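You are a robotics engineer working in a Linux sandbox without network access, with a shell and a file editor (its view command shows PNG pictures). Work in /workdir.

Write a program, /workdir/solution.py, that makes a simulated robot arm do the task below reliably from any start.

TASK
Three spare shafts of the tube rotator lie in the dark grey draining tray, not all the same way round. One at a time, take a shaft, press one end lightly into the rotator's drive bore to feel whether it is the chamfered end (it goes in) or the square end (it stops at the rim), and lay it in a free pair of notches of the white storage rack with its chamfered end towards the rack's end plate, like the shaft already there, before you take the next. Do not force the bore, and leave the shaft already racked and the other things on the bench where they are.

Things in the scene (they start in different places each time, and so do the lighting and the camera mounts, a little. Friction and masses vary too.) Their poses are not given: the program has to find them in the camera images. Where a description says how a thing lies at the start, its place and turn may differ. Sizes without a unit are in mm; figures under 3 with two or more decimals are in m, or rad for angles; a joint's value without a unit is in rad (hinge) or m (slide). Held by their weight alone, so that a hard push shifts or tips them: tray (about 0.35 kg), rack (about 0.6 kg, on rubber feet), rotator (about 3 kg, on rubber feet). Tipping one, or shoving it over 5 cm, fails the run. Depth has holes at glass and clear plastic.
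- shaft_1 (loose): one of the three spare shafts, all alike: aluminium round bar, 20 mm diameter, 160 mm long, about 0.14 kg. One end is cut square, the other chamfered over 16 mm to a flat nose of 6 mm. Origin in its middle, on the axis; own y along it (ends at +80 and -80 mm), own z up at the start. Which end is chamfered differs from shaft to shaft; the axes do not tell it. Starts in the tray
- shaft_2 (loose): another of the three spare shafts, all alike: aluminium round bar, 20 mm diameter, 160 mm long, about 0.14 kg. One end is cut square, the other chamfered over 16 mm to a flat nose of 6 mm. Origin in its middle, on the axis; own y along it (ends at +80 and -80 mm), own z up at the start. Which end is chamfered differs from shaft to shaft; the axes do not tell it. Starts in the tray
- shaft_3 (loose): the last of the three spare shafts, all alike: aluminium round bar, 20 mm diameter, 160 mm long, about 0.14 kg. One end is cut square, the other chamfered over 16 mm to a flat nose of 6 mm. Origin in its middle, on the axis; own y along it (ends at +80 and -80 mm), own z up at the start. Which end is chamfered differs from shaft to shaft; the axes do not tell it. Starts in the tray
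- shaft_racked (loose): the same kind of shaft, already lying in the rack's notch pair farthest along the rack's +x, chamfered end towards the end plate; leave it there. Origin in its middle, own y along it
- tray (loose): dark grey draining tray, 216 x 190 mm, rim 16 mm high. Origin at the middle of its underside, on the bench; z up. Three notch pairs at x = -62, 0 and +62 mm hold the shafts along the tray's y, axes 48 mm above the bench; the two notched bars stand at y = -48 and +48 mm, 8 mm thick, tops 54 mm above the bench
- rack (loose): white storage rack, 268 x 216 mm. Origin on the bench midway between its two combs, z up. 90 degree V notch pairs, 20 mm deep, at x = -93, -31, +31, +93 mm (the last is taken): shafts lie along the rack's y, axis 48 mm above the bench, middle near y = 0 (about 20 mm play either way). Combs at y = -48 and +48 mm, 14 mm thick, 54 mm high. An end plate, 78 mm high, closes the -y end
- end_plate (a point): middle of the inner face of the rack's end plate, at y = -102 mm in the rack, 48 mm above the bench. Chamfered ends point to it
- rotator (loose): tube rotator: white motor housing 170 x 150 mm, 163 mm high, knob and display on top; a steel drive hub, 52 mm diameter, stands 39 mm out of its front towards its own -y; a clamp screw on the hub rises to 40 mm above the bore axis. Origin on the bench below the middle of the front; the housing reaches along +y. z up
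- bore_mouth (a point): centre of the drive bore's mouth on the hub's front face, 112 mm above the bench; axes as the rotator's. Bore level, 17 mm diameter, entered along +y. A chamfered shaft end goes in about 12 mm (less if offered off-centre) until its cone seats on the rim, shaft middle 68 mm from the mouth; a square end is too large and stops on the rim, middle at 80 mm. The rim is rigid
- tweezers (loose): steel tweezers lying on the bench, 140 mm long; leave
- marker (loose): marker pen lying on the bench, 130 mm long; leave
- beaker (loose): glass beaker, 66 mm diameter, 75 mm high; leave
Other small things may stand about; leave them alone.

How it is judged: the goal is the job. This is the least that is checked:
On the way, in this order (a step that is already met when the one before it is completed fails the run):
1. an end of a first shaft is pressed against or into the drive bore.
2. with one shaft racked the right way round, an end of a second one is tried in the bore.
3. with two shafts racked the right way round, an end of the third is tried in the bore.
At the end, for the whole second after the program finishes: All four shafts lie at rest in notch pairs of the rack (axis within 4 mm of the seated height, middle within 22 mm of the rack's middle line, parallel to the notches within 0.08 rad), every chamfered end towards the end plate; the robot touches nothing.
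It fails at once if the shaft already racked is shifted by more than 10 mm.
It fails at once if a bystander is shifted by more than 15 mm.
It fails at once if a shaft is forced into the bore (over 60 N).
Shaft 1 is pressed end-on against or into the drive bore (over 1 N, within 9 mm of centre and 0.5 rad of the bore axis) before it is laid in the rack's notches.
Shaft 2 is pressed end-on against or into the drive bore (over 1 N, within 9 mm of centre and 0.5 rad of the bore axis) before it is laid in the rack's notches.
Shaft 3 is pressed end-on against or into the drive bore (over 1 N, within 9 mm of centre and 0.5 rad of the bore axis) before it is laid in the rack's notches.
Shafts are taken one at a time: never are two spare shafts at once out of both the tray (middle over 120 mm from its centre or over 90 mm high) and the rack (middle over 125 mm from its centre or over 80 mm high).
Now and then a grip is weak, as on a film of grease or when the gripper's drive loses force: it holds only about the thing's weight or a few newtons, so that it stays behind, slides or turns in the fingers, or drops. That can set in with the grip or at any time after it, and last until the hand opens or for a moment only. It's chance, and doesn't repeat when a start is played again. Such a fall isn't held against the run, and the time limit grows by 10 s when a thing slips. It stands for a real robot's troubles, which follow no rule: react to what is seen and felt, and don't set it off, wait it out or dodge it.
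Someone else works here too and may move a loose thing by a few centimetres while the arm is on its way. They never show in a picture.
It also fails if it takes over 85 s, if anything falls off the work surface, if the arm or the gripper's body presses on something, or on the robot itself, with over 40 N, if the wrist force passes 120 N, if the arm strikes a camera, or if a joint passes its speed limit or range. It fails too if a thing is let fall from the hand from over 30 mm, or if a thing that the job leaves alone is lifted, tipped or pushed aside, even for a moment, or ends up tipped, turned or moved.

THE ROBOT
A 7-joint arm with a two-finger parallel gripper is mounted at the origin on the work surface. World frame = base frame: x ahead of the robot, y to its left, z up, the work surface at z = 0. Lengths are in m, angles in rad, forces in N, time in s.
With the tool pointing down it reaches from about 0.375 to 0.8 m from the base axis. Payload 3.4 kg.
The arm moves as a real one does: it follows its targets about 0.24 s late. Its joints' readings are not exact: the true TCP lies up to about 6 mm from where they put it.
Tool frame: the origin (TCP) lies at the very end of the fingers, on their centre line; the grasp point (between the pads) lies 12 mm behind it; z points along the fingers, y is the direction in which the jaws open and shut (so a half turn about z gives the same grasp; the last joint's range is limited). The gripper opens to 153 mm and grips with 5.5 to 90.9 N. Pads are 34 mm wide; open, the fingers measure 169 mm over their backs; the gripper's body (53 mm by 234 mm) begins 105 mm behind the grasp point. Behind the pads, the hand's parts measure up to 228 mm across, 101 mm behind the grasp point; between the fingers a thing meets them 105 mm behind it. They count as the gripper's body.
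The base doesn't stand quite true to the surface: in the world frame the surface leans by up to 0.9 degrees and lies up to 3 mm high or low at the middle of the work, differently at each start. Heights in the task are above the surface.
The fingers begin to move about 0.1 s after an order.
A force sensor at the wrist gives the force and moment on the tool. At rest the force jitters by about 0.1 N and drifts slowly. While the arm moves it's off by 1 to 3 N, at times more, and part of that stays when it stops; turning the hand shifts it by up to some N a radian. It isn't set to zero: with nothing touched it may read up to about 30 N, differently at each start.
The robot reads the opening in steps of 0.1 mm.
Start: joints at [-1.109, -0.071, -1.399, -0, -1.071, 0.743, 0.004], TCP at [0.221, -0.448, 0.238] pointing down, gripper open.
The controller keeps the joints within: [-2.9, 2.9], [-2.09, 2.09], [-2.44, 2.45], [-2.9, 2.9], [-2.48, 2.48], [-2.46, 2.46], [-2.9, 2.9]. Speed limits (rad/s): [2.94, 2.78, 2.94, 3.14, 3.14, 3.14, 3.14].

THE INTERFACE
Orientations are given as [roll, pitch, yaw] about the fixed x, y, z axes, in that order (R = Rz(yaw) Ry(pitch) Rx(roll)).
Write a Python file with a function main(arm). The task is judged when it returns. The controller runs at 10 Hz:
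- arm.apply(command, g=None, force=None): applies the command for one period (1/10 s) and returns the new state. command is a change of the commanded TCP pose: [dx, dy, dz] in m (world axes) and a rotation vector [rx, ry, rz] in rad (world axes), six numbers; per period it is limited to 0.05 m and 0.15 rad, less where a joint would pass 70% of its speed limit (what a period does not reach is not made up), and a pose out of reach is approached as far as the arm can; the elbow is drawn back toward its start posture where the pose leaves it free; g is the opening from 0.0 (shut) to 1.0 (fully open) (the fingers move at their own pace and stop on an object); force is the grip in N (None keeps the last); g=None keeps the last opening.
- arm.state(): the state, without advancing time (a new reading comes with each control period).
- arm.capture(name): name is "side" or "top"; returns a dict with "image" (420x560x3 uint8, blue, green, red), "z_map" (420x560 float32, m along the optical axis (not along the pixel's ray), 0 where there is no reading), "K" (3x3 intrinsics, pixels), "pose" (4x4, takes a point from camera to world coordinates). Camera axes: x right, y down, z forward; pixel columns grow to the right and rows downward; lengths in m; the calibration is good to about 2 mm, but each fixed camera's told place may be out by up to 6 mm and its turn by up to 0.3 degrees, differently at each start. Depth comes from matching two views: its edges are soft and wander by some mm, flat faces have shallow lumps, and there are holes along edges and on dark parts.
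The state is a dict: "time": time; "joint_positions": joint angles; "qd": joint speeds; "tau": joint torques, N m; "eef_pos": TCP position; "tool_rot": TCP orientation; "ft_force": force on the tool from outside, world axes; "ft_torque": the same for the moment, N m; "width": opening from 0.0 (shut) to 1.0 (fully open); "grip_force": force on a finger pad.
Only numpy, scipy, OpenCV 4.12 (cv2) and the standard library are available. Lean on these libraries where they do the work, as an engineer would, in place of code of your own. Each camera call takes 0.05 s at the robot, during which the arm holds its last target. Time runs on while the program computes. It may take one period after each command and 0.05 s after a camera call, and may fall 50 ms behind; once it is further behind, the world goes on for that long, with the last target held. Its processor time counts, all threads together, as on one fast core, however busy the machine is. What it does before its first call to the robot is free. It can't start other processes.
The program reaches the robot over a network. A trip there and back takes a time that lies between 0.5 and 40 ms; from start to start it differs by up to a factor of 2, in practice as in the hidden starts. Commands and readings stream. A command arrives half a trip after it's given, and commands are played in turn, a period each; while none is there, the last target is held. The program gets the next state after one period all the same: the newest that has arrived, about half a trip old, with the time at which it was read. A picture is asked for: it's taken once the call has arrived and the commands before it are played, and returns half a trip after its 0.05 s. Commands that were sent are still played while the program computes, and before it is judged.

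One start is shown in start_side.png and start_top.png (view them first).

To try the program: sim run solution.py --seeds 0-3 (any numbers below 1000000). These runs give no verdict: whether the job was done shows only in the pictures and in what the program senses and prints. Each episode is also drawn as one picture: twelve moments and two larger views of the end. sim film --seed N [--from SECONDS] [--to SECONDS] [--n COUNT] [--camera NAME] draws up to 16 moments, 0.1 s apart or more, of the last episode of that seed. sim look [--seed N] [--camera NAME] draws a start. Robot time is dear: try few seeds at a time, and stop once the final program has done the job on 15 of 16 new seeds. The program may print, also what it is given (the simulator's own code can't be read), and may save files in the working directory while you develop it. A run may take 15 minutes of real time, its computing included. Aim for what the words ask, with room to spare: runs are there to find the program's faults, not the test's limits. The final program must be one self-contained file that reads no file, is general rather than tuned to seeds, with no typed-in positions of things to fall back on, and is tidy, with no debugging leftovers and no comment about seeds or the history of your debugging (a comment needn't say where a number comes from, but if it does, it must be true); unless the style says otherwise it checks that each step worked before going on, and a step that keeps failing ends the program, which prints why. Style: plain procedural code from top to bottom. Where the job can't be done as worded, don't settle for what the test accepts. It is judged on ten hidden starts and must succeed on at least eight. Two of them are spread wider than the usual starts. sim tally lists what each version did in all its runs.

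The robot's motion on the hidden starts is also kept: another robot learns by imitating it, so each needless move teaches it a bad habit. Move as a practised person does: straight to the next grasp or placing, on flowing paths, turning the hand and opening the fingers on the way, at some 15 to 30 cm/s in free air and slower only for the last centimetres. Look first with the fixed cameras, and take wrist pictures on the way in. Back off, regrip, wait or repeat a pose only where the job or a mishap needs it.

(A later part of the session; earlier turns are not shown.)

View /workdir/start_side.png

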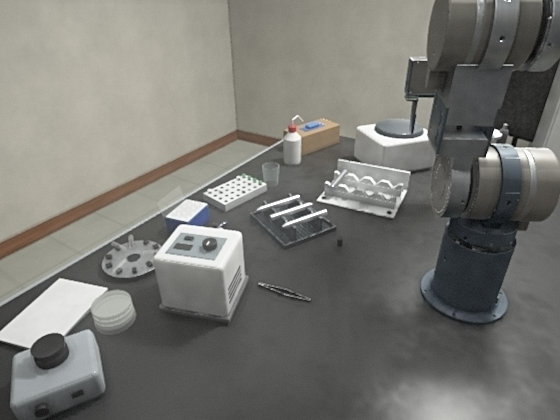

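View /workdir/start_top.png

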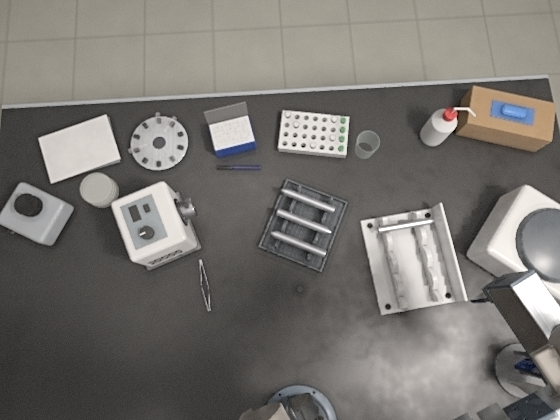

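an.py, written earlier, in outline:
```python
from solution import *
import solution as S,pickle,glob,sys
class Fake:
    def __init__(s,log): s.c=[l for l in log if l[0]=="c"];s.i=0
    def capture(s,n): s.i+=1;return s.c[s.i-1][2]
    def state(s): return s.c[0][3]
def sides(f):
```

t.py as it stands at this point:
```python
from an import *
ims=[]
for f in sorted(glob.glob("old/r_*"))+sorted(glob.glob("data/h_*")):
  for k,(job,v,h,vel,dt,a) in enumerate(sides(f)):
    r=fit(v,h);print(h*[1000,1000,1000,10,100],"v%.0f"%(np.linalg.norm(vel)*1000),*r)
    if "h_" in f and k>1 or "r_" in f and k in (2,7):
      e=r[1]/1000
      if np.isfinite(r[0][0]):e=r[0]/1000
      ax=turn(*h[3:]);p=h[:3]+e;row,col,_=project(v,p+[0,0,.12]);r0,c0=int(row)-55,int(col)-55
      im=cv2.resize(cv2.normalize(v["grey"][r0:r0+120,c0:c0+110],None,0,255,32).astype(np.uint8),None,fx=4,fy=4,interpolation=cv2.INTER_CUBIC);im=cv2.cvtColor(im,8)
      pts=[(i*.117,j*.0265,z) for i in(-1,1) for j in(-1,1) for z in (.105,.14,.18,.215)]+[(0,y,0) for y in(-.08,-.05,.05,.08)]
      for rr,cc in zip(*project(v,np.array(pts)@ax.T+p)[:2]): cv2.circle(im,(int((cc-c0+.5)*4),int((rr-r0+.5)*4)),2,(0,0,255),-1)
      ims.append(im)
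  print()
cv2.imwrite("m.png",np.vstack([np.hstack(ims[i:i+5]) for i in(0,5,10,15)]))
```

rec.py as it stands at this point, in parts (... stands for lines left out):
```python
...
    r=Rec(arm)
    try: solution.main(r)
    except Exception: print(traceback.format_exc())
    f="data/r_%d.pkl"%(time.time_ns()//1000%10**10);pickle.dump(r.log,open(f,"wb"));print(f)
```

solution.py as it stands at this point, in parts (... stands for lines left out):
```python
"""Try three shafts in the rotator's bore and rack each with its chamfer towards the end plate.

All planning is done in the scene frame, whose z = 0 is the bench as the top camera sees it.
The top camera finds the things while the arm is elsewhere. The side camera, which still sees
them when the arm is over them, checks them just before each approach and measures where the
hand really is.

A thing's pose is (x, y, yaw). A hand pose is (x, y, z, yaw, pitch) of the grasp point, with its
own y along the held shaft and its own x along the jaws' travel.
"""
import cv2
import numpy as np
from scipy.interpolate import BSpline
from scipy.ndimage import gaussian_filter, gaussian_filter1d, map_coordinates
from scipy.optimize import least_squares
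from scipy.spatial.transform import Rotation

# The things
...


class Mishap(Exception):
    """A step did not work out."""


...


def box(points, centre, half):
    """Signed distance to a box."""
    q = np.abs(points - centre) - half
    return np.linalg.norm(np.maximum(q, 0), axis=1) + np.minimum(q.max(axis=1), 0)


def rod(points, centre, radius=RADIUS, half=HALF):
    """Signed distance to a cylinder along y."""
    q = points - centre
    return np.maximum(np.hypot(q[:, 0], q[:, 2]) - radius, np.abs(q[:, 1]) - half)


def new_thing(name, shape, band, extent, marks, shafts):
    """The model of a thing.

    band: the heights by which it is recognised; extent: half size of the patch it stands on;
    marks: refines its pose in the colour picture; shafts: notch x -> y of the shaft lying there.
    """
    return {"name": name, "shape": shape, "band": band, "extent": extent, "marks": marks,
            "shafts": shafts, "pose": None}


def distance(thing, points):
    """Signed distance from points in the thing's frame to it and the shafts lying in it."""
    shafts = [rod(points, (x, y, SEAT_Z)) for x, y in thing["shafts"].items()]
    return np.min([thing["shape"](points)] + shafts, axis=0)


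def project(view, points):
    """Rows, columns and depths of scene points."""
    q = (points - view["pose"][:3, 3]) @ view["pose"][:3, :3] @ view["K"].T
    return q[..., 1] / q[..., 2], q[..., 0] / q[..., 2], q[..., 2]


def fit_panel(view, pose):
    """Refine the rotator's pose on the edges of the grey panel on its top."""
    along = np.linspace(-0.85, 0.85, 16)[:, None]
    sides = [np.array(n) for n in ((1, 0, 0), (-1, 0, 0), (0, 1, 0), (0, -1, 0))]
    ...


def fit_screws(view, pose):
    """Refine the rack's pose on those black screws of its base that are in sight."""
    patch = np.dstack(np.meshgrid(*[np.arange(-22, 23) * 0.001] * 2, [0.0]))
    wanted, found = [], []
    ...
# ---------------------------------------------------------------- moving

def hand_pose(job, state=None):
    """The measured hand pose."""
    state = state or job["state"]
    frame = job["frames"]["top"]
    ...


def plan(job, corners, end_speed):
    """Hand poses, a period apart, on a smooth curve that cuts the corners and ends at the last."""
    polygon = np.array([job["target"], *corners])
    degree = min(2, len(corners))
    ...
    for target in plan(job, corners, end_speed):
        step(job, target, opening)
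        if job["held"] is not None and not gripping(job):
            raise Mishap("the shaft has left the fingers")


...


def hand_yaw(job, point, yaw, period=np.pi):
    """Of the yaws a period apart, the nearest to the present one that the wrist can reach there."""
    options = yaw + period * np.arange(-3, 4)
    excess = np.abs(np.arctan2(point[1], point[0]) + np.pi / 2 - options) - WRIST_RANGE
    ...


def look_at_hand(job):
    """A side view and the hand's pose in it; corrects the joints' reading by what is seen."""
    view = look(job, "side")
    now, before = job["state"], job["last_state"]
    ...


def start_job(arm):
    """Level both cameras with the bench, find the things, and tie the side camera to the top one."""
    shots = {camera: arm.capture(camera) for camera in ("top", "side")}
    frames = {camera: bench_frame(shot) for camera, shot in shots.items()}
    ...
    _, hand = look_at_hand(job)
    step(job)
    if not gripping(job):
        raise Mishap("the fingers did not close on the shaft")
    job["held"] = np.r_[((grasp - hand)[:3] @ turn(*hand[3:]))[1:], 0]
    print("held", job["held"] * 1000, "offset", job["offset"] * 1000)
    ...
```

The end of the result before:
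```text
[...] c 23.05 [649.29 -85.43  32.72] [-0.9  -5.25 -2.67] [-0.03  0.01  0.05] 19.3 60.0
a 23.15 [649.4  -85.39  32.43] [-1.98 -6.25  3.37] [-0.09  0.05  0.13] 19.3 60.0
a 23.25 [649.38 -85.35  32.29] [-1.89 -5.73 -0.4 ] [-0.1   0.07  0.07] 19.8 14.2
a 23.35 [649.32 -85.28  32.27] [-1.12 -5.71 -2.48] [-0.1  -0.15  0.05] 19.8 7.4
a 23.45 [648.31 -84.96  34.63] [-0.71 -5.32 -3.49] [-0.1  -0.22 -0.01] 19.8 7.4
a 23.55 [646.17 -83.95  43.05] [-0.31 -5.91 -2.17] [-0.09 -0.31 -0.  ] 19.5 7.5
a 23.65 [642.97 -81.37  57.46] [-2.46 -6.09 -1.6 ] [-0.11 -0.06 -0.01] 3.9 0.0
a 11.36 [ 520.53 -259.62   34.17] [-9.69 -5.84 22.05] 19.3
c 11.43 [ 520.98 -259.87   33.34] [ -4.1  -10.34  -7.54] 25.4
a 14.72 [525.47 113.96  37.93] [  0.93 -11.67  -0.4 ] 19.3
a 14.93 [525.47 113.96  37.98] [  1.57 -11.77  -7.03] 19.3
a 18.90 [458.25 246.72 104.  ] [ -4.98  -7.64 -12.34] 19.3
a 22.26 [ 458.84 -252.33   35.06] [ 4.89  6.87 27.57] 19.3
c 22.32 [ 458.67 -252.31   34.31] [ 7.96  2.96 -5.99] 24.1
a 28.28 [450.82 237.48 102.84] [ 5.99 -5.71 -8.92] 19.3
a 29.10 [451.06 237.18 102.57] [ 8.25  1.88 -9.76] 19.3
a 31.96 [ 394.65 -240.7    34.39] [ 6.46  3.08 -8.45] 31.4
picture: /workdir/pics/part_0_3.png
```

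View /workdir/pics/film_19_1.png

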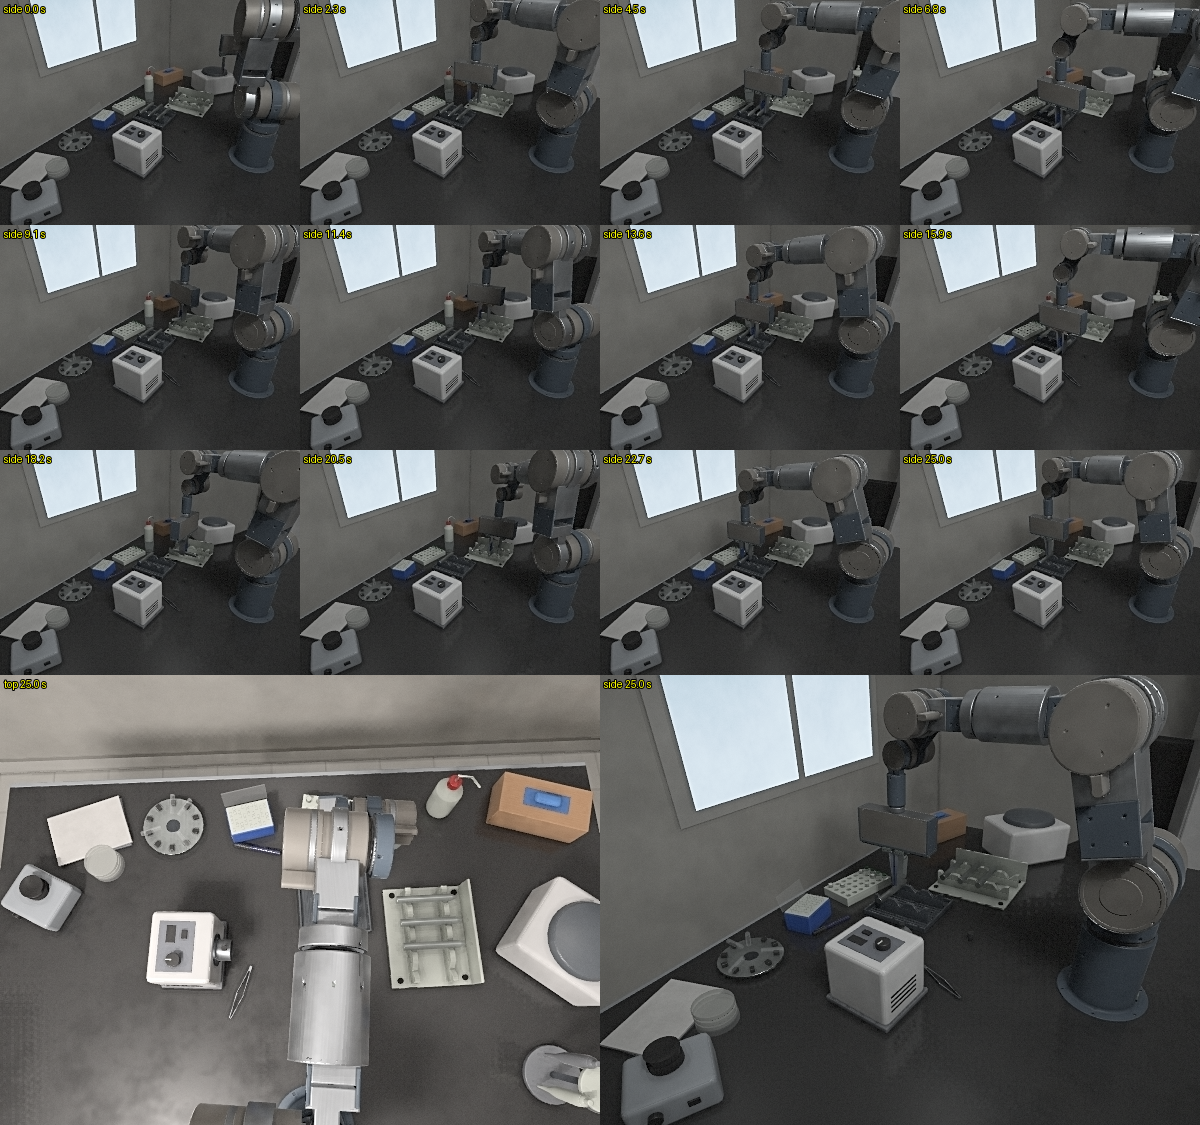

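```bash
cd /workdir; cat > solution.py <<'E'
"""Try three shafts in the rotator's bore and rack each with its chamfer towards the end plate.

All planning is done in the scene frame, whose z = 0 is the bench as the top camera sees it.
The top camera finds the things while the arm is elsewhere. The side camera, which still sees
them with the arm over them, checks each just before it is approached and measures where the
hand really is. Which end is chamfered is felt in the bore; the shaft's outline in the top
picture serves as a check on what is felt.

The pose of the tray, rack or rotator is (x, y, yaw). That of a shaft or of the hand's grasp
point is (x, y, z, yaw, pitch), with own y along the shaft and own x along the jaws' travel.
"""
import cv2
import numpy as np
from scipy.interpolate import BSpline
from scipy.ndimage import gaussian_filter, gaussian_filter1d, map_coordinates
from scipy.optimize import least_squares
from scipy.spatial.transform import Rotation

# The things
RADIUS, HALF = 0.010, 0.080
SEAT_Z = 0.048
TRAY_NOTCHES = (-0.062, 0.0, 0.062)
FREE_NOTCHES, TAKEN_NOTCH = (0.031, -0.031, -0.093), 0.093
SCREWS = np.array([(x, y, 0.011) for x in (-0.115, 0.115) for y in (-0.085, 0.085)])
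MOUTH = np.array([0.0, -0.039, 0.112])
CONE_DEPTH = 0.0125
PANEL_CENTRE, PANEL_HALF = np.array([0.0, 0.083, 0.164]), np.array([0.060, 0.0425, 0.0])

# The hand; heights are above the grasp point
TOOL_DOWN = np.array([[0.0, 1, 0], [1, 0, 0], [0, 0, -1]])
PAD_DEPTH, PAD_HALF = 0.012, 0.017
BODY_CENTRE, BODY_HALF = np.array([0.0, 0.0, 0.160]), np.array([0.115, 0.0265, 0.055])
SENSOR_HEIGHT = 0.23
STROKE, OPENING, GRIP = 0.153, 0.052, 60.0
WRIST_RANGE = 2.8

# The motion
PERIOD, EXPOSURE, LAG = 0.1, 0.05, 0.28
SPEED, TURN_RATE, ACCELERATION = 0.28, 1.4, 0.7
NEAR_SPEED, CREEP_SPEED = 0.06, 0.015
CARRY_Z, CLEAR_Z, HOVER, LEAD_IN = 0.120, 0.23, 0.045, 0.028
SWING_RADIUS = 0.48
PRESS, BUMP = 4.0, 15.0
GIVE = 0.0003  # sideways step per period and newton of sideways force
MAX_MISHAPS = 4

CELL = 0.005
UP = np.array([0.0, 0, 1, 0, 0])


class Mishap(Exception):
    """A step did not work out."""


# ---------------------------------------------------------------- geometry

def turn(yaw, pitch=0.0):
    return Rotation.from_euler("xz", [pitch, yaw]).as_matrix()


def to_scene(pose, points):
    return np.asarray(points) @ turn(pose[2]).T + [pose[0], pose[1], 0]


def to_local(pose, points):
    return (np.asarray(points) - [pose[0], pose[1], 0]) @ turn(pose[2])


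def relative_to(pose, points):
    """Scene points in the frame of a shaft or of the hand."""
    return (points - pose[:3]) @ turn(*pose[3:])


def at_height(pose, z):
    return np.r_[pose[:2], z, pose[3:]]


def box(points, centre, half):
    """Signed distance to a box."""
    q = np.abs(points - centre) - half
    return np.linalg.norm(np.maximum(q, 0), axis=1) + np.minimum(q.max(axis=1), 0)


def rod(points, centre=0.0, radius=RADIUS, half=HALF):
    """Signed distance to a cylinder along y."""
    q = points - centre
    return np.maximum(np.hypot(q[:, 0], q[:, 2]) - radius, np.abs(q[:, 1]) - half)


def rotator_shape(points):
    housing = box(points, (0, 0.075, 0.0815), (0.075, 0.065, 0.0715)) - 0.010
    return np.minimum(housing, rod(points, MOUTH * (1, 0.5, 1), 0.026, 0.0195))


def tray_shape(points):
    return box(np.abs(points), (0, 0.048, 0.025), (0.100, 0.004, 0.025))


def rack_shape(points):
    notches = (points[:, 2] - 0.034 - np.abs(points[:, 0] % 0.062 - 0.031)) * np.sqrt(0.5)
    combs = np.maximum(box(np.abs(points), (0, 0.048, 0.027), (0.124, 0.007, 0.027)), notches)
    return np.minimum(combs, box(points, (0, -0.106, 0.039), (0.134, 0.004, 0.039)))


def new_thing(name, shape, band, extent, marks, shafts):
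    """The model of a thing.

    band: the heights by which it is recognised; extent: half size of the patch it stands on;
    marks: refines its pose in the colour picture; shafts: notch x -> y of the shaft lying there.
    """
    return {"name": name, "shape": shape, "band": band, "extent": extent, "marks": marks,
            "shafts": shafts, "pose": None}


def distance(thing, points):
    """Signed distance from points in the thing's frame to it and the shafts lying in it."""
    shafts = [rod(points, (x, y, SEAT_Z)) for x, y in thing["shafts"].items()]
    return np.min([thing["shape"](points)] + shafts, axis=0)


def seat_of(thing, notch, y=0.0):
    """The pose of a shaft lying in a notch pair."""
    return np.r_[to_scene(thing["pose"], (notch, y, SEAT_Z)), thing["pose"][2], 0]


def robust_fit(residuals, start, scale=0.002):
    return least_squares(residuals, start, loss="soft_l1", f_scale=scale, x_scale="jac",
                         ftol=1e-3, max_nfev=15).x


# ---------------------------------------------------------------- pictures

def make_view(shot, frame):
    """A picture with its camera pose and its points over the bench, both in the given frame."""
    pose, K, depth = frame @ shot["pose"], shot["K"], shot["z_map"]
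    v, u = np.nonzero(depth)
    z = depth[v, u]
    points = (pose[:3, :3] @ np.linalg.inv(K) @ [u * z, v * z, z]).T + pose[:3, 3]
    on_bench = (points[:, 0] > 0.1) & (points[:, 0] < 0.9) & (np.abs(points[:, 1]) < 0.65)
    grey = cv2.cvtColor(shot["image"], cv2.COLOR_BGR2GRAY).astype(np.float32)
    return {"pose": pose, "K": K, "depth": depth, "grey": grey, "points": points[on_bench]}


def project(view, points):
    """Rows, columns and depths of scene points."""
    q = (points - view["pose"][:3, 3]) @ view["pose"][:3, :3] @ view["K"].T
    return q[..., 1] / q[..., 2], q[..., 0] / q[..., 2], q[..., 2]


def brightness(view, points):
    return map_coordinates(view["grey"], project(view, points)[:2], order=1)


def hidden(view, points):
    """Which points lie well behind something else."""
    row, col, depth = project(view, points)
    seen = map_coordinates(view["depth"], [row, col], order=0)
    return (seen > 0) & (seen < depth - 0.04)


def points_near(view, place, reach):
    points = view["points"]
    return points[(np.abs(points[:, 0] - place[0]) < reach) & (np.abs(points[:, 1] - place[1]) < reach)]


def bench_frame(shot):
    """The transform that takes the bench, as this camera sees it, to z = 0."""
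    points = make_view(shot, np.eye(4))["points"][::7]
    points = points[(np.abs(points[:, 2]) < 0.03) & (points[:, 0] < 0.8)]
    terms = np.c_[points[:, :2], np.ones(len(points))]
    keep = np.ones(len(points), bool)
    for band in (0.012, 0.008, 0.005, 0.005, 0.005):
        plane = np.linalg.lstsq(terms[keep], points[keep, 2], rcond=None)[0]
        keep = np.abs(terms @ plane - points[:, 2]) < band
    frame = np.eye(4)
    frame[:3, :3] = Rotation.from_rotvec([-plane[1], plane[0], 0]).as_matrix()
    frame[2, 3] = -plane[2]
    return frame


# ---------------------------------------------------------------- finding the tray, rack and rotator

def match_outline(points, thing, centre, reach, yaws):
    """The rough pose at which the thing's raised and low parts best fit the points' height map."""
    low, high = thing["band"]
    n = int(np.hypot(*thing["extent"]) / CELL)
    grid = np.mgrid[-n:n + 1, -n:n + 1].reshape(2, -1).T * CELL
    raised = distance(thing, np.c_[grid, np.full(len(grid), low + 0.012)]) < 0.002
    floor = ~raised & (np.abs(grid) < thing["extent"]).all(axis=1)
    template = np.float32(raised / raised.sum() - floor / floor.sum()).reshape(2 * n + 1, -1)

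    margin = np.int32(np.divide(reach, CELL)) + n
    corner = centre - margin * CELL
    index = np.rint((points[:, :2] - corner) / CELL).astype(int)
    inside = ((index >= 0) & (index <= 2 * margin)).all(axis=1)
    heights = np.full(2 * margin + 1, -1.0)
    np.maximum.at(heights, tuple(index[inside].T), points[inside, 2])
    signs = np.float32((heights > low) & (heights < high)) - ((heights > -1) & (heights <= low))

    fits = []
    for yaw in yaws:
        warp = cv2.getRotationMatrix2D((n, n), np.degrees(yaw), 1)
        turned = cv2.warpAffine(template, warp, template.shape)
        _, score, _, (j, i) = cv2.minMaxLoc(cv2.matchTemplate(signs, turned, cv2.TM_CCORR))
        fits.append((score, *(corner + (np.array([i, j]) + n) * CELL), yaw))
    return np.array(max(fits)[1:])


def surface_points(view, thing, pose, gap):
    """The points within a gap of the thing, were it at this pose."""
    low, high = thing["band"]
    points = points_near(view, pose, 0.2)
    points = points[(points[:, 2] > min(low, 0.04)) & (points[:, 2] < high)]
    return points[np.abs(distance(thing, to_local(pose, points))) < gap]


def fit_panel(view, pose):
    """Refine the rotator's pose on the edges of the grey panel on its top."""
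    along = np.linspace(-0.85, 0.85, 16)[:, None]
    sides = np.array([(1, 0, 0), (-1, 0, 0), (0, 1, 0), (0, -1, 0)])
    outline = np.vstack([PANEL_CENTRE + PANEL_HALF * (n + along * n[[1, 0, 2]]) for n in sides])
    normals = np.repeat(sides, len(along), axis=0)
    steps = np.arange(-0.009, 0.009, 0.00025)
    profiles = brightness(view, to_scene(pose, outline[:, None] + steps[:, None] * normals[:, None]))
    slopes = gaussian_filter1d(profiles, 4, axis=1, order=1)
    edges = to_scene(pose, outline + steps[slopes.argmax(axis=1), None] * normals)

    def residuals(p):
        return ((to_local(p, edges) - outline) * normals).sum(axis=1)

    fitted = robust_fit(residuals, pose, 0.0005)
    return fitted if np.mean(np.abs(residuals(fitted)) < 0.0015) > 0.7 else pose


def fit_screws(view, pose):
    """Refine the rack's pose on those black screws of its base that are in sight."""
    patch = np.dstack(np.meshgrid(*[np.arange(-22, 23) * 0.001] * 2, [0.0]))
    wanted, found = [], []
    for screw in SCREWS[~hidden(view, to_scene(pose, SCREWS))]:
        points = to_scene(pose, screw + patch)
        grey = brightness(view, points)
        spots = (gaussian_filter(grey, 7) - gaussian_filter(grey, 3))[10:-10, 10:-10]
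        if spots.max() > 0.2 * np.median(grey):
            wanted.append(screw)
            found.append(points[10:-10, 10:-10].reshape(-1, 3)[spots.argmax()])
    if len(found) < 2:
        return pose

    def residuals(p):
        return (to_local(p, found) - wanted).ravel()

    fitted = robust_fit(residuals, pose, 0.001)
    return fitted if np.abs(residuals(fitted)).max() < 0.003 else pose


def locate(view, thing):
    """A thing's pose near where it last was, or anywhere in reach at first; None if not seen."""
    if thing["pose"] is None:
        centre, reach, yaws = np.array([0.5, 0.0]), (0.25, 0.55), np.arange(-1.2, 1.21, 0.06)
    else:
        centre, reach = thing["pose"][:2], (0.07, 0.07)
        yaws = thing["pose"][2] + np.arange(-0.36, 0.37, 0.06)
    points = points_near(view, centre, max(reach) + 0.18)
    pose = match_outline(points[points[:, 2] < 0.2], thing, centre, reach, yaws)
    near = surface_points(view, thing, pose, 0.012)
    if len(near) < 200:
        return None
    near = near[::1 + len(near) // 800]
    pose = robust_fit(lambda p: distance(thing, to_local(p, near)), pose)
    return thing["marks"](view, pose) if thing["marks"] else pose


def track(view, thing, tolerance=0.0):
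    """Take a thing's pose from a view, unless it differs from the known one by under the tolerance.

    A large change is believed only if the new pose explains clearly more points than the old.
    """
    old, new = thing["pose"], locate(view, thing)
    if new is None:
        return
    change = np.linalg.norm((new - old) * (1, 1, 0.1))
    if change > 0.010:
        before, after = (len(surface_points(view, thing, pose, 0.004)) for pose in (old, new))
        if after > 1.15 * before:
            print(f"the {thing['name']} has been moved by {1000 * np.hypot(*(new - old)[:2]):.0f} mm")
            thing["pose"] = new
    elif change > tolerance:
        thing["pose"] = new


# ---------------------------------------------------------------- finding shafts and the hand

def fit_shaft(points, guess):
    """The pose of a shaft near a guess; None unless the points show most of its length."""
    pose = guess
    for gap in (0.014, 0.007):
        near = points[rod(relative_to(pose, points), half=HALF + 0.04) < gap]
        if len(near) < 40:
            return None
        pose = robust_fit(lambda p: rod(relative_to(p, near), half=np.inf), pose)
        along = relative_to(pose, near[np.abs(rod(relative_to(pose, near), half=np.inf)) < 0.005])[:, 1]
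        if len(along) < 30:
            return None
        first, last = np.percentile(along, [2, 98])
        pose[:3] += turn(*pose[3:])[:, 1] * (first + last) / 2
    covered = np.histogram(along, 12, (first, last))[0] > 0
    return pose if last - first > 0.12 and covered.sum() >= 9 else None


def lying_in(view, thing, notch):
    """The y of the shaft seated in a notch pair; None if there is none."""
    seat = seat_of(thing, notch)
    points = points_near(view, seat, 0.13)
    points = points[(points[:, 2] > 0.035) & (points[:, 2] < 0.1)]
    shaft = fit_shaft(points[thing["shape"](to_local(thing["pose"], points)) > 0.004], seat)
    if shaft is None:
        return None
    x, y, z = relative_to(seat, shaft[:3])
    seated = abs(x) < 0.007 and abs(z) < 0.007 and np.abs(shaft - seat)[3:].max() < 0.09
    return y if seated else None


def read_outline(view, shaft):
    """Refine a shaft's pose on its outline against a dark ground, and see which end tapers.

    Returns the pose and that end: +1 or -1 along its y, 0 if it is unclear.
    """
    xs, ys = np.arange(-16, 17) * 0.001, np.arange(-110, 111) * 0.001
    grid = np.dstack(np.meshgrid(xs, ys, [0.0], indexing="ij"))
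    body, length = np.abs(ys) < 0.055, round(2000 * HALF)
    pose = shaft
    for _ in range(2):
        points = grid @ turn(*pose[3:]).T + pose[:3]
        strip = brightness(view, points)
        ground = np.median(strip[[0, 1, -2, -1]][:, body])
        strip = np.maximum(strip - ground, 1e-3)
        crest = strip[9:-9].max(axis=0)
        if np.median(crest[body]) < 0.4 * ground or hidden(view, points[len(xs) // 2]).any():
            return shaft, 0
        cover = np.clip(strip / crest * 2.5 - 0.6, 0.001, 1)[3:-3]
        slant, dx = np.polyfit(ys[body], (xs[3:-3] @ cover / cover.sum(axis=0))[body], 1)
        rise = gaussian_filter1d(np.minimum(crest, np.median(crest[body])), 2, order=1)
        first = np.argmax(rise[:-length] - rise[length:])
        dy = ys[first] + HALF
        pose = pose + np.r_[turn(*pose[3:]) @ (dx + slant * dy, dy, 0), -slant, 0]
    width = cover.sum(axis=0)[first:first + length + 1]
    back, front = (w[4:9].mean() / np.median(w[18:45]) for w in (width, width[::-1]))
    return pose, int(np.sign(back - front)) if abs(back - front) > 0.06 else 0


def hand_error(view, hand):
    """Where the gripper's body is seen, less where it would be with the hand at this pose."""
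    axes = turn(*hand[3:])
    points = points_near(view, hand, 0.16)
    points = points[box(relative_to(hand, points), BODY_CENTRE, BODY_HALF) < 0.03]
    camera = relative_to(hand, view["pose"][:3, 3])
    facing = np.r_[np.sign(camera[:2]), 1]
    camera, local = camera * facing, relative_to(hand, points) * facing
    steps = cv2.morphologyEx(view["depth"], cv2.MORPH_GRADIENT, np.ones((3, 3), np.uint8))
    x, y, z = local[map_coordinates(steps, project(view, points)[:2], order=0) < 0.025].T
    on_front = (np.abs(x) < 0.09) & (np.abs(z - BODY_CENTRE[2]) < 0.03)
    if on_front.sum() < 200 or camera[1] < 0.3 * camera[0]:
        return np.zeros(3)

    # The faces turned to the camera give one coordinate each.
    front = np.median(y[on_front])
    behind = (y < front - 0.012) & (y > front - 0.042)
    on_top = behind & (np.abs(np.abs(x) - 0.065) < 0.025) & (z > BODY_CENTRE[2] + 0.03)
    on_end = behind & (x > 0.09) & (np.abs(z - BODY_CENTRE[2]) < 0.03)
    dz = np.median(z[on_top]) - BODY_CENTRE[2] - BODY_HALF[2] if on_top.sum() > 20 else 0.0

    # The end face may be seen edge-on, so the middle of the outline counts for x as well.
    def onto_front(p):
        return camera[0] + (p[:, 0] - camera[0]) * (front - camera[1]) / (p[:, 1] - camera[1])

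    local = local[(np.abs(local[:, 2] - BODY_CENTRE[2]) < 0.036) & (local[:, 1] > front - 0.055)]
    across, row = onto_front(local), np.floor(local[:, 2] / 0.008)
    seen = np.median([across[row == r].min() + across[row == r].max() for r in np.unique(row)]) / 2
    corners = onto_front(np.array([(i, j) for i in (-1, 1) for j in (0, -2)]) * BODY_HALF[:2] + (0, front))
    dx = [seen - (corners.min() + corners.max()) / 2]
    if on_end.sum() > 40:
        dx.append(np.median(x[on_end]) - BODY_HALF[0])
    return axes @ (facing * (np.mean(dx), front - BODY_HALF[1], dz))


# ---------------------------------------------------------------- moving

def hand_pose(job, state=None):
    """The measured hand pose."""
    state = state or job["state"]
    frame = job["frames"]["top"]
    axes = frame[:3, :3] @ Rotation.from_euler("xyz", state["tool_rot"]).as_matrix() @ TOOL_DOWN
    point = frame[:3, :3] @ state["eef_pos"] + frame[:3, 3] + job["offset"] + PAD_DEPTH * axes[:, 2]
    yaw = np.arctan2(axes[1, 0], axes[0, 0])
    yaw += 2 * np.pi * np.round((job["target"][3] - yaw) / (2 * np.pi))
    return np.r_[point, yaw, np.arcsin(axes[2, 1])]


def step(job, target=None, opening=None):
    """One control period towards a hand pose; the opening is in m."""
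    old = job["target"]
    new = old if target is None else target
    old_axes, new_axes = turn(*old[3:]), turn(*new[3:])
    shift = new[:3] - old[:3] - PAD_DEPTH * (new_axes - old_axes)[:, 2]
    spin = Rotation.from_matrix(new_axes @ old_axes.T).as_rotvec()
    to_world = job["frames"]["top"][:3, :3].T
    job["state"] = job["arm"].apply(np.r_[to_world @ shift, to_world @ spin],
                                    None if opening is None else opening / STROKE, GRIP)
    job["target"], job["speed"] = new, np.linalg.norm(shift) / PERIOD
    job["wrenches"] = job["wrenches"][-3:] + [np.array([job["state"]["ft_force"], job["state"]["ft_torque"]])]


def halt(job):
    """Draw the target back to where the lagging hand is."""
    behind = (hand_pose(job) - job["target"])[:3]
    behind *= min(1, 0.045 / (np.linalg.norm(behind) + 1e-9))
    step(job, job["target"] + np.r_[behind, 0, 0])
    job["speed"] = 0.0


def plan(job, corners, end_speed):
    """Hand poses, a period apart, on a smooth curve that cuts the corners and ends at the last."""
    polygon = np.array([job["target"], *corners])
    degree = min(2, len(corners))
    knots = np.r_[[0] * degree, np.linspace(0, 1, len(polygon) - degree + 1), [1] * degree]
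    path = BSpline(knots, polygon, degree)(np.linspace(0, 1, 120))
    moves = np.diff(path, axis=0)
    lengths = np.maximum(np.linalg.norm(moves[:, :3], axis=1),
                         np.linalg.norm(moves[:, 3:], axis=1) * SPEED / TURN_RATE) + 1e-7
    bends = np.linalg.norm(np.diff(moves[:, :3] / lengths[:, None], axis=0), axis=1) / lengths[1:]
    limits = np.minimum(SPEED, np.r_[job["speed"], np.sqrt(ACCELERATION / (bends + 1e-6)), end_speed])
    along = np.r_[0, np.cumsum(lengths)]
    speeds = np.sqrt((limits ** 2 + 2 * ACCELERATION * np.abs(along[:, None] - along)).min(axis=1))
    times = np.r_[0, np.cumsum(2 * lengths / (speeds[1:] + speeds[:-1]))]
    ticks = np.linspace(0, times[-1], int(np.ceil(times[-1] / PERIOD)) + 1)[1:]
    return np.array([np.interp(ticks, times, column) for column in path.T]).T


def gripping(job):
    return abs(job["state"]["width"] * STROKE - 2 * RADIUS) < 0.004


def grip_is_firm(job):
    return gripping(job) and job["state"]["grip_force"] > GRIP / 2


def check_grip(job, firm):
    if job["held"] is not None and not gripping(job):
        raise Mishap("the shaft has left the fingers")
    if firm and not grip_is_firm(job):
        raise Mishap("the grip has gone weak")


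def glide(job, corners, end_speed=0.0, opening=None, firm=False):
    """Move through free air, stopping at a bump or when the grip on a shaft fails."""
    for count, target in enumerate(plan(job, corners, end_speed)):
        step(job, target, opening)
        check_grip(job, firm)
        if count > 3 and np.linalg.norm(job["wrenches"][-1][0] - job["wrenches"][0][0]) > BUMP:
            raise Mishap("the hand has met something")


def feel_forward(job, goal, ahead, give, speed, limit):
    """Creep on until stopped, giving way to sideways forces so that a cone or a V centres itself.

    ahead: the direction in the goal's level axes; give: which of those axes yield; limit: how
    far past the goal to try. Returns the hand's place from the goal in those axes, or None if
    nothing stopped it.
    """
    axes = turn(job["target"][3] if goal is None else goal[3])
    zero = np.mean(job["wrenches"][-2:], axis=0)
    for _ in range(45):
        # The level forces are taken from the moments, which are far steadier.
        force, moment = (job["wrenches"][-1] - zero) @ axes
        force[:2] = np.array([-moment[1], moment[0] - HALF * force[2]]) / SENSOR_HEIGHT
        resistance, sideways = -force @ ahead, force * give
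        place = (hand_pose(job) - goal)[:3] @ axes
        job["trace"].append((place * 1000, force.copy()))
        if resistance > PRESS and np.linalg.norm(sideways) < max(0.7 * resistance, 2 * resistance - 2.5 * PRESS):
            halt(job)
            return place
        if place @ ahead > limit:
            break
        lead = (job["target"] - goal)[:3] @ axes @ ahead - place @ ahead
        advance = min(speed * PERIOD, (speed * LAG + speed * PERIOD if resistance < PRESS else 0.003) - lead)
        sideways *= max(0, 1 - 1.0 / (np.linalg.norm(sideways) + 1e-9))
        step(job, job["target"] + np.r_[axes @ (advance * np.array(ahead) + GIVE * sideways), 0, 0])
        if not gripping(job):
            break
    halt(job)
    return None


def hand_yaw(job, shaft, period=np.pi):
    """Of the yaws a period apart, the nearest to the present one that the wrist can reach there."""
    options = shaft[3] + period * np.arange(-3, 4)
    excess = np.abs(np.arctan2(shaft[1], shaft[0]) + np.pi / 2 - options) - WRIST_RANGE
    return options[np.argmin(100 * np.maximum(excess, 0) + np.abs(options - job["target"][3]))]


def hand_for(job, shaft, period=np.pi):
    """The hand pose that brings the held shaft to a level pose."""
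    along, up, pitch = job["held"]
    yaw = hand_yaw(job, shaft, period)
    return np.r_[shaft[:3] - turn(yaw, -pitch) @ (0, along, up), yaw, -pitch]


def swing(start, end, z):
    """A corner between two poses that keeps the path out from the base and what stands near it."""
    middle = (start + end) / 2
    middle[:2] *= max(1, SWING_RADIUS / np.hypot(*middle[:2]))
    return at_height(middle, z)


# ---------------------------------------------------------------- keeping track

def look(job, camera):
    shot = job["arm"].capture(camera)
    job["state"] = job["arm"].state()
    return make_view(shot, job["frames"][camera])


def look_at_hand(job):
    """A side view and the hand's pose in it; corrects the joints' reading by what is seen."""
    before = job["state"]
    view = look(job, "side")
    share = 1 - EXPOSURE / max(job["state"]["time"] - before["time"], EXPOSURE)
    hand = hand_pose(job, before) * (1 - share) + hand_pose(job) * share
    error = np.r_[hand_error(view, hand), 0, 0]
    job["offset"] = job["offset"] + error[:3]
    job["target"] = job["target"] + error
    return view, hand + error


def check_held(job, view, hand):
    """Take the shaft's place between the fingers from a view if it has slid or turned there."""
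    points = points_near(view, hand, 0.14)
    for name in ("rotator", "tray", "rack"):
        points = points[distance(job[name], to_local(job[name]["pose"], points)) > 0.006]
    local = relative_to(hand, points)
    local = local[(np.abs(local[:, 0]) < 0.016) & (np.abs(local[:, 1]) > PAD_HALF + 0.008)
                  & (np.abs(local[:, 2]) < 0.07)]
    along, up, pitch = job["held"]
    guesses = [np.array([0, along, up, 0, pitch + extra]) for extra in (0, -0.2, 0.2, -0.4, 0.4, -0.6, 0.6)]
    guess = max(guesses, key=lambda pose: np.sum(rod(relative_to(pose, local)) < 0.005))
    shaft = fit_shaft(local, guess)
    job["trace"].append(("held", shaft))
    if shaft is not None:
        change = shaft[[1, 2, 4]] - job["held"]
        if abs(change[0]) > 0.012 or abs(change[1]) + HALF * abs(change[2]) > 0.007:
            print("the shaft has shifted in the fingers")
            job["held"] = shaft[[1, 2, 4]]


def read_tray(job, view):
    """Find the tray and the shafts seated in it in a top view."""
    tray = job["tray"]
    track(view, tray)
    readings = {}
    for notch in TRAY_NOTCHES:
        y = lying_in(view, tray, notch)
        if y is not None:
            readings[notch] = read_outline(view, seat_of(tray, notch, y))
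    if readings:
        tray["pose"][2] = np.mean([shaft[3] for shaft, _ in readings.values()])
    tray["shafts"] = {x: to_local(tray["pose"], shaft[:3])[1] for x, (shaft, _) in readings.items()}
    job["tapers"] = {x: end for x, (_, end) in readings.items()}


def unexplained(job, view):
    """The raised points of a top view that belong to neither tray, rack, rotator nor seated shafts."""
    points = view["points"]
    points = points[(points[:, 2] > 0.011) & (points[:, 2] < 0.2)]
    for name, gap in (("rotator", 0.015), ("tray", 0.006), ("rack", 0.007)):
        local = to_local(job[name]["pose"], points)
        floor = (np.abs(local[:, :2]) < job[name]["extent"]).all(axis=1) & (local[:, 2] < 0.018)
        points = points[(distance(job[name], local) > gap) & ~(floor & (name != "rotator"))]
    return points


def find_stray(job, view):
    """The pose and tapering end of a shaft that lies where nothing lay at the start."""
    points = unexplained(job, view)
    points = points[job["bystanders"].query(points, distance_upper_bound=0.008)[0] > 0.008]
    points = points[points[:, 2] < 0.12]
    outline = new_thing("shaft", lambda p: rod(p * (1, 1, 0), radius=0.006), (0.0, 0.2), (0.025, 0.09), None, {})
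    for _ in range(3):
        rough = match_outline(points, outline, np.array([0.5, 0.0]), (0.35, 0.55), np.arange(0, np.pi, 0.08))
        local = to_local(rough, points)
        inside = (np.abs(local[:, :2]) < (0.012, HALF)).all(axis=1)
        if inside.sum() < 40:
            break
        slope, top = theilslopes(local[inside, 2], local[inside, 1], method="joint")[:2]
        shaft = fit_shaft(points, np.r_[rough[:2], top - 0.007, rough[2], np.arctan(slope)])
        if shaft is not None:
            shaft[2] = max(shaft[2], RADIUS)
            return read_outline(view, shaft)
        points = points[~inside]
    raise Mishap("a shaft is nowhere to be seen")


def start_job(arm):
    """Level both cameras with the bench, find the things, and tie the side camera to the top one."""
    shots = {camera: arm.capture(camera) for camera in ("top", "side")}
    frames = {camera: bench_frame(shot) for camera, shot in shots.items()}
    job = {
        "arm": arm, "state": arm.state(), "wrenches": [], "frames": frames, "trace": [],
        "target": np.zeros(5), "speed": 0.0,
        "offset": np.zeros(3),  # the hand's place as seen less its place by the joints
        "held": None,           # the held shaft's y, z and pitch in the hand
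        "source": None,         # the tray notch and y it came from, while that is still of use
        "seen": 0, "felt": 0,   # its chamfered end along the hand's y, 0 if not known
        "doubted": False,       # whether the two have already disagreed about this shaft
        "stray": None,
        "rotator": new_thing("rotator", rotator_shape, (0.11, 0.175), (0.11, 0.17), fit_panel, {}),
        "tray": new_thing("tray", tray_shape, (0.03, 0.075), (0.115, 0.1), None,
                          dict.fromkeys(TRAY_NOTCHES, 0.0)),
        "rack": new_thing("rack", rack_shape, (0.03, 0.09), (0.145, 0.125), fit_screws,
                          {TAKEN_NOTCH: 0.0}),
    }
    job["target"] = job["lookout"] = hand_pose(job)
    top = make_view(shots["top"], frames["top"])
    for name in ("rotator", "tray", "rack"):
        job[name]["pose"] = locate(top, job[name])
        if job[name]["pose"] is None:
            raise Mishap(f"the {name} is nowhere to be seen")
    read_tray(job, top)
    job["bystanders"] = cKDTree(unexplained(job, top))
    from_side = locate(make_view(shots["side"], frames["side"]), job["rotator"])
    if from_side is None:
        raise Mishap("the side camera does not see the rotator")
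    frames["side"][:2, 3] += job["rotator"]["pose"][:2] - from_side[:2]
    return job


def free_notches(job):
    return [x for x in FREE_NOTCHES if x not in job["rack"]["shafts"]]


def survey(job):
    """Move out of the top camera's way and take stock of where every shaft is."""
    start, lookout = job["target"], job["lookout"]
    glide(job, [at_height(start, CLEAR_Z), swing(start, lookout, CLEAR_Z), lookout], opening=OPENING)
    for _ in range(4):
        step(job)
    job["target"] = hand_pose(job)
    view, rack = look(job, "top"), job["rack"]
    track(view, job["rotator"])
    track(view, rack)
    read_tray(job, view)
    for notch in set(rack["shafts"]) - {TAKEN_NOTCH}:
        y = lying_in(view, rack, notch)
        if y is None or abs(y) > 0.018:
            del rack["shafts"][notch]
    missing = len(free_notches(job)) > len(job["tray"]["shafts"])
    job["stray"] = None
    if missing:
        shaft, end = find_stray(job, view)
        job["stray"] = shaft, end, view["points"]


# ---------------------------------------------------------------- the steps

def grasp_on(job, shaft):
    yaw = hand_yaw(job, shaft)
    return np.r_[shaft[:3], yaw, shaft[4] * np.cos(yaw - shaft[3])]


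def roomiest_grasp(job, shaft, points):
    """The grasp and opening on a stray shaft that leave the fingers and the body the most room."""
    middle = grasp_on(job, shaft)
    points = points[(np.abs(points[:, :2] - shaft[:2]) < 0.2).all(axis=1)]
    points = points[(rod(relative_to(shaft, points)) > 0.005) & (points[:, 2] > shaft[2] - 0.001)]
    options = []
    for along in (0, -0.01, 0.01, -0.02, 0.02):
        grasp = middle + np.r_[turn(*middle[3:]) @ (0, along, 0.005), 0, 0]
        local = np.abs(relative_to(grasp, points) + (0, 0, PAD_DEPTH))
        for opening in (OPENING, 0.042, 0.034):
            fingers = box(local, (opening / 2 + 0.004, 0, 0.06), (0.007, PAD_HALF + 0.003, 0.06))
            body = box(local, BODY_CENTRE + (0, 0, PAD_DEPTH), BODY_HALF + 0.008)
            cost = np.sum(np.minimum(fingers, body) < 0) + 300 * (abs(along) + OPENING - opening)
            options.append((cost, len(options), grasp, opening))
    return min(options)[2:]


def close_on(job, shaft, end):
    """Grip the shaft that lies between the fingers, and note how it sits in the hand."""
    step(job)
    for _ in range(3):
        step(job, opening=0.0)
        step(job)
        view, hand = look_at_hand(job)
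        step(job)
        track(view, job["rotator"])
        step(job)
        if grip_is_firm(job):
            sense = round(np.cos(hand[3] - shaft[3]))
            job["held"] = np.r_[relative_to(hand, shaft[:3])[1:], sense * shaft[4] - hand[4]]
            job["seen"], job["felt"] = sense * end, 0
            return
        if not gripping(job):
            raise Mishap("the fingers did not close on the shaft")
        print("the grip is weak: gripping again")
        for _ in range(3):
            step(job, opening=0.034)
    raise Mishap("the grip stays weak")


def take_from_tray(job):
    tray, start = job["tray"], job["target"]
    notch = min(tray["shafts"])
    grasp = grasp_on(job, seat_of(tray, notch, tray["shafts"][notch]))
    corners = [grasp + HOVER * UP]
    if np.hypot(*(grasp - start)[:2]) > 0.03:
        corners.insert(0, at_height(grasp, CARRY_Z + 0.02))
        if start[2] < CARRY_Z:
            corners.insert(0, at_height(start, CARRY_Z + 0.02))
    glide(job, corners, NEAR_SPEED, OPENING)
    view, _ = look_at_hand(job)
    track(view, tray, 0.010)
    shaft = seat_of(tray, notch, tray["shafts"][notch])
    job["trace"].append(("side", lying_in(view, tray, notch), tray["shafts"][notch]))
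    grasp = grasp_on(job, shaft)
    glide(job, [grasp + 0.7 * HOVER * UP, grasp])
    close_on(job, shaft, job["tapers"][notch])
    job["source"] = notch, tray["shafts"].pop(notch)


def take_stray(job):
    shaft, end, points = job["stray"]
    job["stray"] = None
    grasp, opening = roomiest_grasp(job, shaft, points)
    above = np.r_[turn(*grasp[3:])[:, 2], 0, 0]
    glide(job, [swing(job["target"], grasp, CLEAR_Z), grasp + (CLEAR_Z - grasp[2]) * above,
                grasp + HOVER * above], NEAR_SPEED, opening)
    look_at_hand(job)
    glide(job, [grasp + 0.7 * HOVER * above, grasp + 0.008 * above], 2 * CREEP_SPEED)
    glide(job, [grasp])
    close_on(job, shaft, end)


def offer(job, gap, aside=(0.0, 0.0)):
    """The hand pose that holds the shaft on the bore's axis with its end a gap from the mouth."""
    pose = job["rotator"]["pose"]
    return hand_for(job, np.r_[to_scene(pose, MOUTH + (aside[0], -HALF - gap, aside[1])), pose[2], 0])


def carry_to_bore(job):
    start, pose = job["target"], job["rotator"]["pose"]
    corners = [at_height(start, CARRY_Z)]
    overlap = to_local(pose, start[:3])[1] + HALF + LEAD_IN - MOUTH[1]
    if overlap > 0:
        back = np.r_[-overlap * turn(pose[2])[:, 1], 0, 0]
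        corners = [start + 0.035 * UP, start + 0.04 * UP + back, corners[0] + back]
    glide(job, corners + [offer(job, LEAD_IN + 0.03), offer(job, LEAD_IN)], NEAR_SPEED, firm=True)
    view, hand = look_at_hand(job)
    track(view, job["rotator"])
    check_held(job, view, hand)


def goes_in(job, aside):
    """Press the shaft's end to the bore, and tell whether it went in or stopped at the rim."""
    touch = offer(job, 0.0, aside)
    gap = -relative_to(touch, job["target"][:3])[1] * round(np.cos(touch[3] - job["rotator"]["pose"][2]))
    glide(job, [offer(job, max(gap / 2, 0.008), aside), offer(job, 0.003, aside)], CREEP_SPEED, firm=True)
    job["source"] = None
    goal = np.r_[touch[:3], job["rotator"]["pose"][2], 0]
    place = feel_forward(job, goal, (0, 1, 0), (1, 0, 1), CREEP_SPEED, CONE_DEPTH + 0.007)
    job["trace"].append(("bore", place))
    if place is None or place[1] < -0.007 or not grip_is_firm(job):
        glide(job, [offer(job, LEAD_IN)])
        raise Mishap("the shaft did not stop where the rim or the cone's seat should be")
    return place[1] > CONE_DEPTH / 2


def try_in_bore(job):
    """Feel which end is chamfered. An end that stops though it may taper is offered again, aside."""
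    carry_to_bore(job)
    front = round(np.cos(job["target"][3] - job["rotator"]["pose"][2]))
    for aside in ((0, 0), (0.005, 0), (0, -0.005), (-0.005, 0), (0, 0.005)):
        felt = front if goes_in(job, aside) else -front
        if felt == front or felt == job["seen"]:
            break
    if felt == -job["seen"] and not job["doubted"]:
        job["doubted"] = True
        glide(job, [offer(job, LEAD_IN)])
        raise Mishap("what is felt disagrees with what was seen")
    print("chamfered end: it goes in" if felt == front else "square end: it stops at the rim")
    job["felt"] = felt
    track(look(job, "top"), job["rack"])


def lower_into(job, thing, seat_for, corners):
    """Carry the shaft by way of the corners to a notch pair and lower it until it is borne.

    seat_for gives the hand's pose there. Returns whether it was felt to seat.
    """
    glide(job, corners + [seat_for() + HOVER * UP], NEAR_SPEED)
    view, _ = look_at_hand(job)
    track(view, thing, 0.010)
    seat = seat_for()
    glide(job, [seat + 0.6 * HOVER * UP, seat + 0.004 * UP], CREEP_SPEED)
    place = feel_forward(job, seat, (0, 0, -1), (1, 0, 0), CREEP_SPEED, 0.007)
    job["trace"].append(("seat", place))
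    if place is not None and place[2] > 0.012:
        raise Mishap(f"the shaft does not go down into the {thing['name']}")
    job["held"] = None
    step(job, opening=OPENING)
    return place is not None and place[2] < 0.006


def lay_in_rack(job):
    rack, start, notch = job["rack"], job["target"], free_notches(job)[0]

    def seat_for():
        shaft = seat_of(rack, notch)
        shaft[3] += np.pi * (job["felt"] > 0)
        return hand_for(job, shaft, 2 * np.pi)

    corners = [at_height(seat_for(), CARRY_Z + 0.01)]
    if np.hypot(*(start - corners[0])[:2]) > 0.1:
        clear = offer(job, 0.05)
        corners = [clear, swing(clear, corners[0], CARRY_Z + 0.01)] + corners
    seated = lower_into(job, rack, seat_for, corners)
    rack["shafts"][notch] = 0.0
    if not seated:
        raise Mishap("the shaft was not felt to seat in the rack")
    if free_notches(job):
        read_tray(job, look(job, "top"))
        step(job)
    else:
        step(job)
        glide(job, [at_height(job["target"], CARRY_Z)])
        job["trace"].append(("last", lying_in(look(job, "side"), rack, notch)))
    job["doubted"] = False


def put_back(job):
    """Lay the held shaft in the tray so that it can be gripped afresh."""
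    tray, start = job["tray"], job["target"]
    notch, y = job["source"] or (min(set(TRAY_NOTCHES) - set(tray["shafts"])), 0.0)
    check_held(job, *look_at_hand(job))

    def seat_for():
        return hand_for(job, seat_of(tray, notch, y))

    corners = []
    if np.hypot(*(start - seat_for())[:2]) > 0.015:
        corners = [at_height(start, CARRY_Z), at_height(seat_for(), CARRY_Z)]
    lower_into(job, tray, seat_for, corners)
    step(job)


def recover(job):
    """After a mishap, get back to knowing where every shaft is."""
    halt(job)
    if job["held"] is not None and gripping(job):
        if job["felt"]:
            return
        put_back(job)
    job["held"] = None
    step(job, opening=OPENING)
    step(job)
    source, job["source"] = job["source"], None
    if source is not None:
        notch, y = source
        found = lying_in(look(job, "side"), job["tray"], notch)
        if found is not None and abs(found - y) < 0.012:
            job["tray"]["shafts"][notch] = y
            return
    survey(job)


def rack_next_shaft(job):
    if job["held"] is None:
        if job["stray"] is not None:
            take_stray(job)
        elif len(job["tray"]["shafts"]) >= len(free_notches(job)):
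            take_from_tray(job)
        else:
            raise Mishap("a shaft is missing from the tray")
        try_in_bore(job)
    lay_in_rack(job)


def main(arm):
    try:
        job = start_job(arm)
    except Mishap as mishap:
        print(f"giving up: {mishap}")
        return
    mishaps, in_order = 0, True
    while free_notches(job) or not in_order:
        try:
            if in_order:
                rack_next_shaft(job)
                mishaps = 0
            else:
                recover(job)
                in_order = True
        except Mishap as mishap:
            mishaps, in_order = mishaps + 1, False
            print(f"{job['state']['time']:.1f} s: {mishap}")
            if mishaps > MAX_MISHAPS:
                halt(job)
                print("giving up: this step keeps failing")
                return
    print("all three shafts are racked")
E
sed -i 's/^from scipy.spatial.transform import Rotation/from scipy.spatial import cKDTree\nfrom scipy.spatial.transform import Rotation\nfrom scipy.stats import theilslopes/' solution.py
cat > rec.py <<'E'
# development harness: runs solution.py and records everything it was given
import sys,pickle,time,traceback
sys.path.insert(0,"/workdir")
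import numpy as np
import solution
np.set_printoptions(suppress=True,precision=1,linewidth=200)
class Rec:
    def __init__(s,a): s.a=a;s.log=[]
    def state(s): return s.a.state()
    def apply(s,c,g=None,force=None):
        r=s.a.apply(c,g,force);s.log.append(("a",np.array(c),g,r));return r
    def capture(s,n):
        r=s.a.capture(n);s.log.append(("c",n,r,s.a.state()));return r
J={}
sj=solution.start_job
def start(a):
    j=sj(a);J["j"]=j;return j
solution.start_job=start
def main(arm,R=Rec):
    r=R(arm)
    try: solution.main(r)
    except Exception: print(traceback.format_exc())
    tr=J["j"].get("trace",[])
    for t in tr:
        if isinstance(t[0],str): print("  ",t[0],*[None if x is None else np.round(np.array(x)*1000,1) for x in t[1:]])
    f="data/r_%d.pkl"%(time.time_ns()//1000%10**10);pickle.dump(r.log,open(f,"wb"));pickle.dump(tr,open(f.replace("r_","t_"),"wb"));print(f)
E
cat > t.py <<'E'
from an import *
import time
for s in range(16):
    d=pickle.load(open(f"data/s{s}.pkl","rb"));t=time.process_time()
    j=start_job(Fake([("c",n,d[n],d["s"]) for n in("top","side")]));t=time.process_time()-t
    top=make_view(d["top2"],j["frames"]["top"]);side=make_view(d["side"],j["frames"]["side"])
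    f=lambda x:"None" if x is None else "%.1f"%(x*1000)
    print(s,"%.2f"%t,j["tapers"].values(),np.array(list(j["tray"]["shafts"].values()))*1000,*[[f(lying_in(v,j["tray"],x)) for x in TRAY_NOTCHES]+[f(lying_in(v,j["rack"],x)) for x in (.093,.031)] for v in (top,side)])
E
OMP_NUM_THREADS=1 python3 t.py
```

```text
0 0.19 dict_values([1, 1, -1]) [10.4 -0.3 -2.5] ['7.6', '0.1', '-1.6', '4.3', 'None'] ['9.2', '-4.5', '4.9', '-9.8', 'None']
1 0.19 dict_values([1, 1, -1]) [-10.4   2.9  -4.3] ['-15.3', '-2.9', '-2.8', '6.1', 'None'] ['-11.4', '-10.0', '17.8', '-8.6', 'None']
2 0.17 dict_values([1, 1, -1]) [5.4 7.2 3.2] ['1.7', '2.7', '0.4', '2.4', 'None'] ['7.8', '7.5', '10.2', '-3.4', 'None']
3 0.18 dict_values([1, 1, -1]) [ 0.4  2.7 14.5] ['-1.3', '1.4', '14.1', '4.8', 'None'] ['-6.0', '-8.5', '19.0', '-19.9', 'None']
4 0.19 dict_values([1, 1, -1]) [ 4.9  9.9 11.4] ['3.5', '7.4', '10.7', '-20.6', 'None'] ['2.3', '3.5', '15.4', '-9.5', 'None']
5 0.17 dict_values([-1, 1, 1]) [15.7  0.1 -6. ] ['17.4', '0.6', '-11.7', '-19.6', 'None'] ['25.8', '-5.0', '-5.6', '-21.6', 'None']
6 0.17 dict_values([1, -1, 1]) [-9.5  8.4 -4.3] ['-13.7', '12.0', '-5.7', '6.7', 'None'] ['-10.8', '14.8', '-10.3', '-7.7', 'None']
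7 0.18 dict_values([1, -1, 1]) [ 0.3 12.4 -7.3] ['-2.3', '13.7', '-10.4', '7.2', 'None'] ['0.1', '23.7', '-15.0', '-6.5', 'None']
8 0.18 dict_values([1, -1, 1]) [-5.9  6.2 -7.3] ['-8.4', '8.8', '-10.1', '-21.0', 'None'] ['-9.4', '3.0', '-5.8', '-13.3', 'None']
9 0.19 dict_values([-1, 1, 1]) [9.2 4.9 7.2] ['11.6', '-2.6', '1.1', '-10.3', 'None'] ['15.6', '0.9', '-3.5', '-15.8', 'None']
10 0.19 dict_values([-1, 1, 1]) [9.5 7.8 9.8] ['9.4', '2.8', '6.4', '-12.2', 'None'] ['9.9', '2.7', '2.3', '-9.1', 'None']
11 0.19 dict_values([1, 1, -1]) [-5.3  1.5 -6.3] ['-12.6', '-1.9', '-4.7', '-14.9', 'None'] ['-13.2', '1.6', '-1.1', '-7.3', 'None']
12 0.20 dict_values([1, 1, -1]) [-7.  11.8 13.2] ['-9.9', '10.1', '15.4', '-19.4', 'None'] ['-5.4', '11.8', '26.8', '-7.0', 'None']
13 0.19 dict_values([-1, 1, 1]) [ 3.8 -7.  10.7] ['4.1', '-11.9', '6.7', '-23.7', 'None'] ['6.5', '-6.2', 'None', '-13.3', 'None']
14 0.18 dict_values([1, -1, 1]) [4.8 3.4 8.9] ['5.6', '5.3', '11.7', '-6.3', 'None'] ['-2.7', '8.2', '-1.3', '-13.9', 'None']
15 0.19 dict_values([-1, 1, 1]) [12.4 -8.9  9.6] ['15.4', '-9.2', '9.5', '-8.2', 'None'] ['25.9', '-12.4', '11.1', '-10.7', 'None']
```

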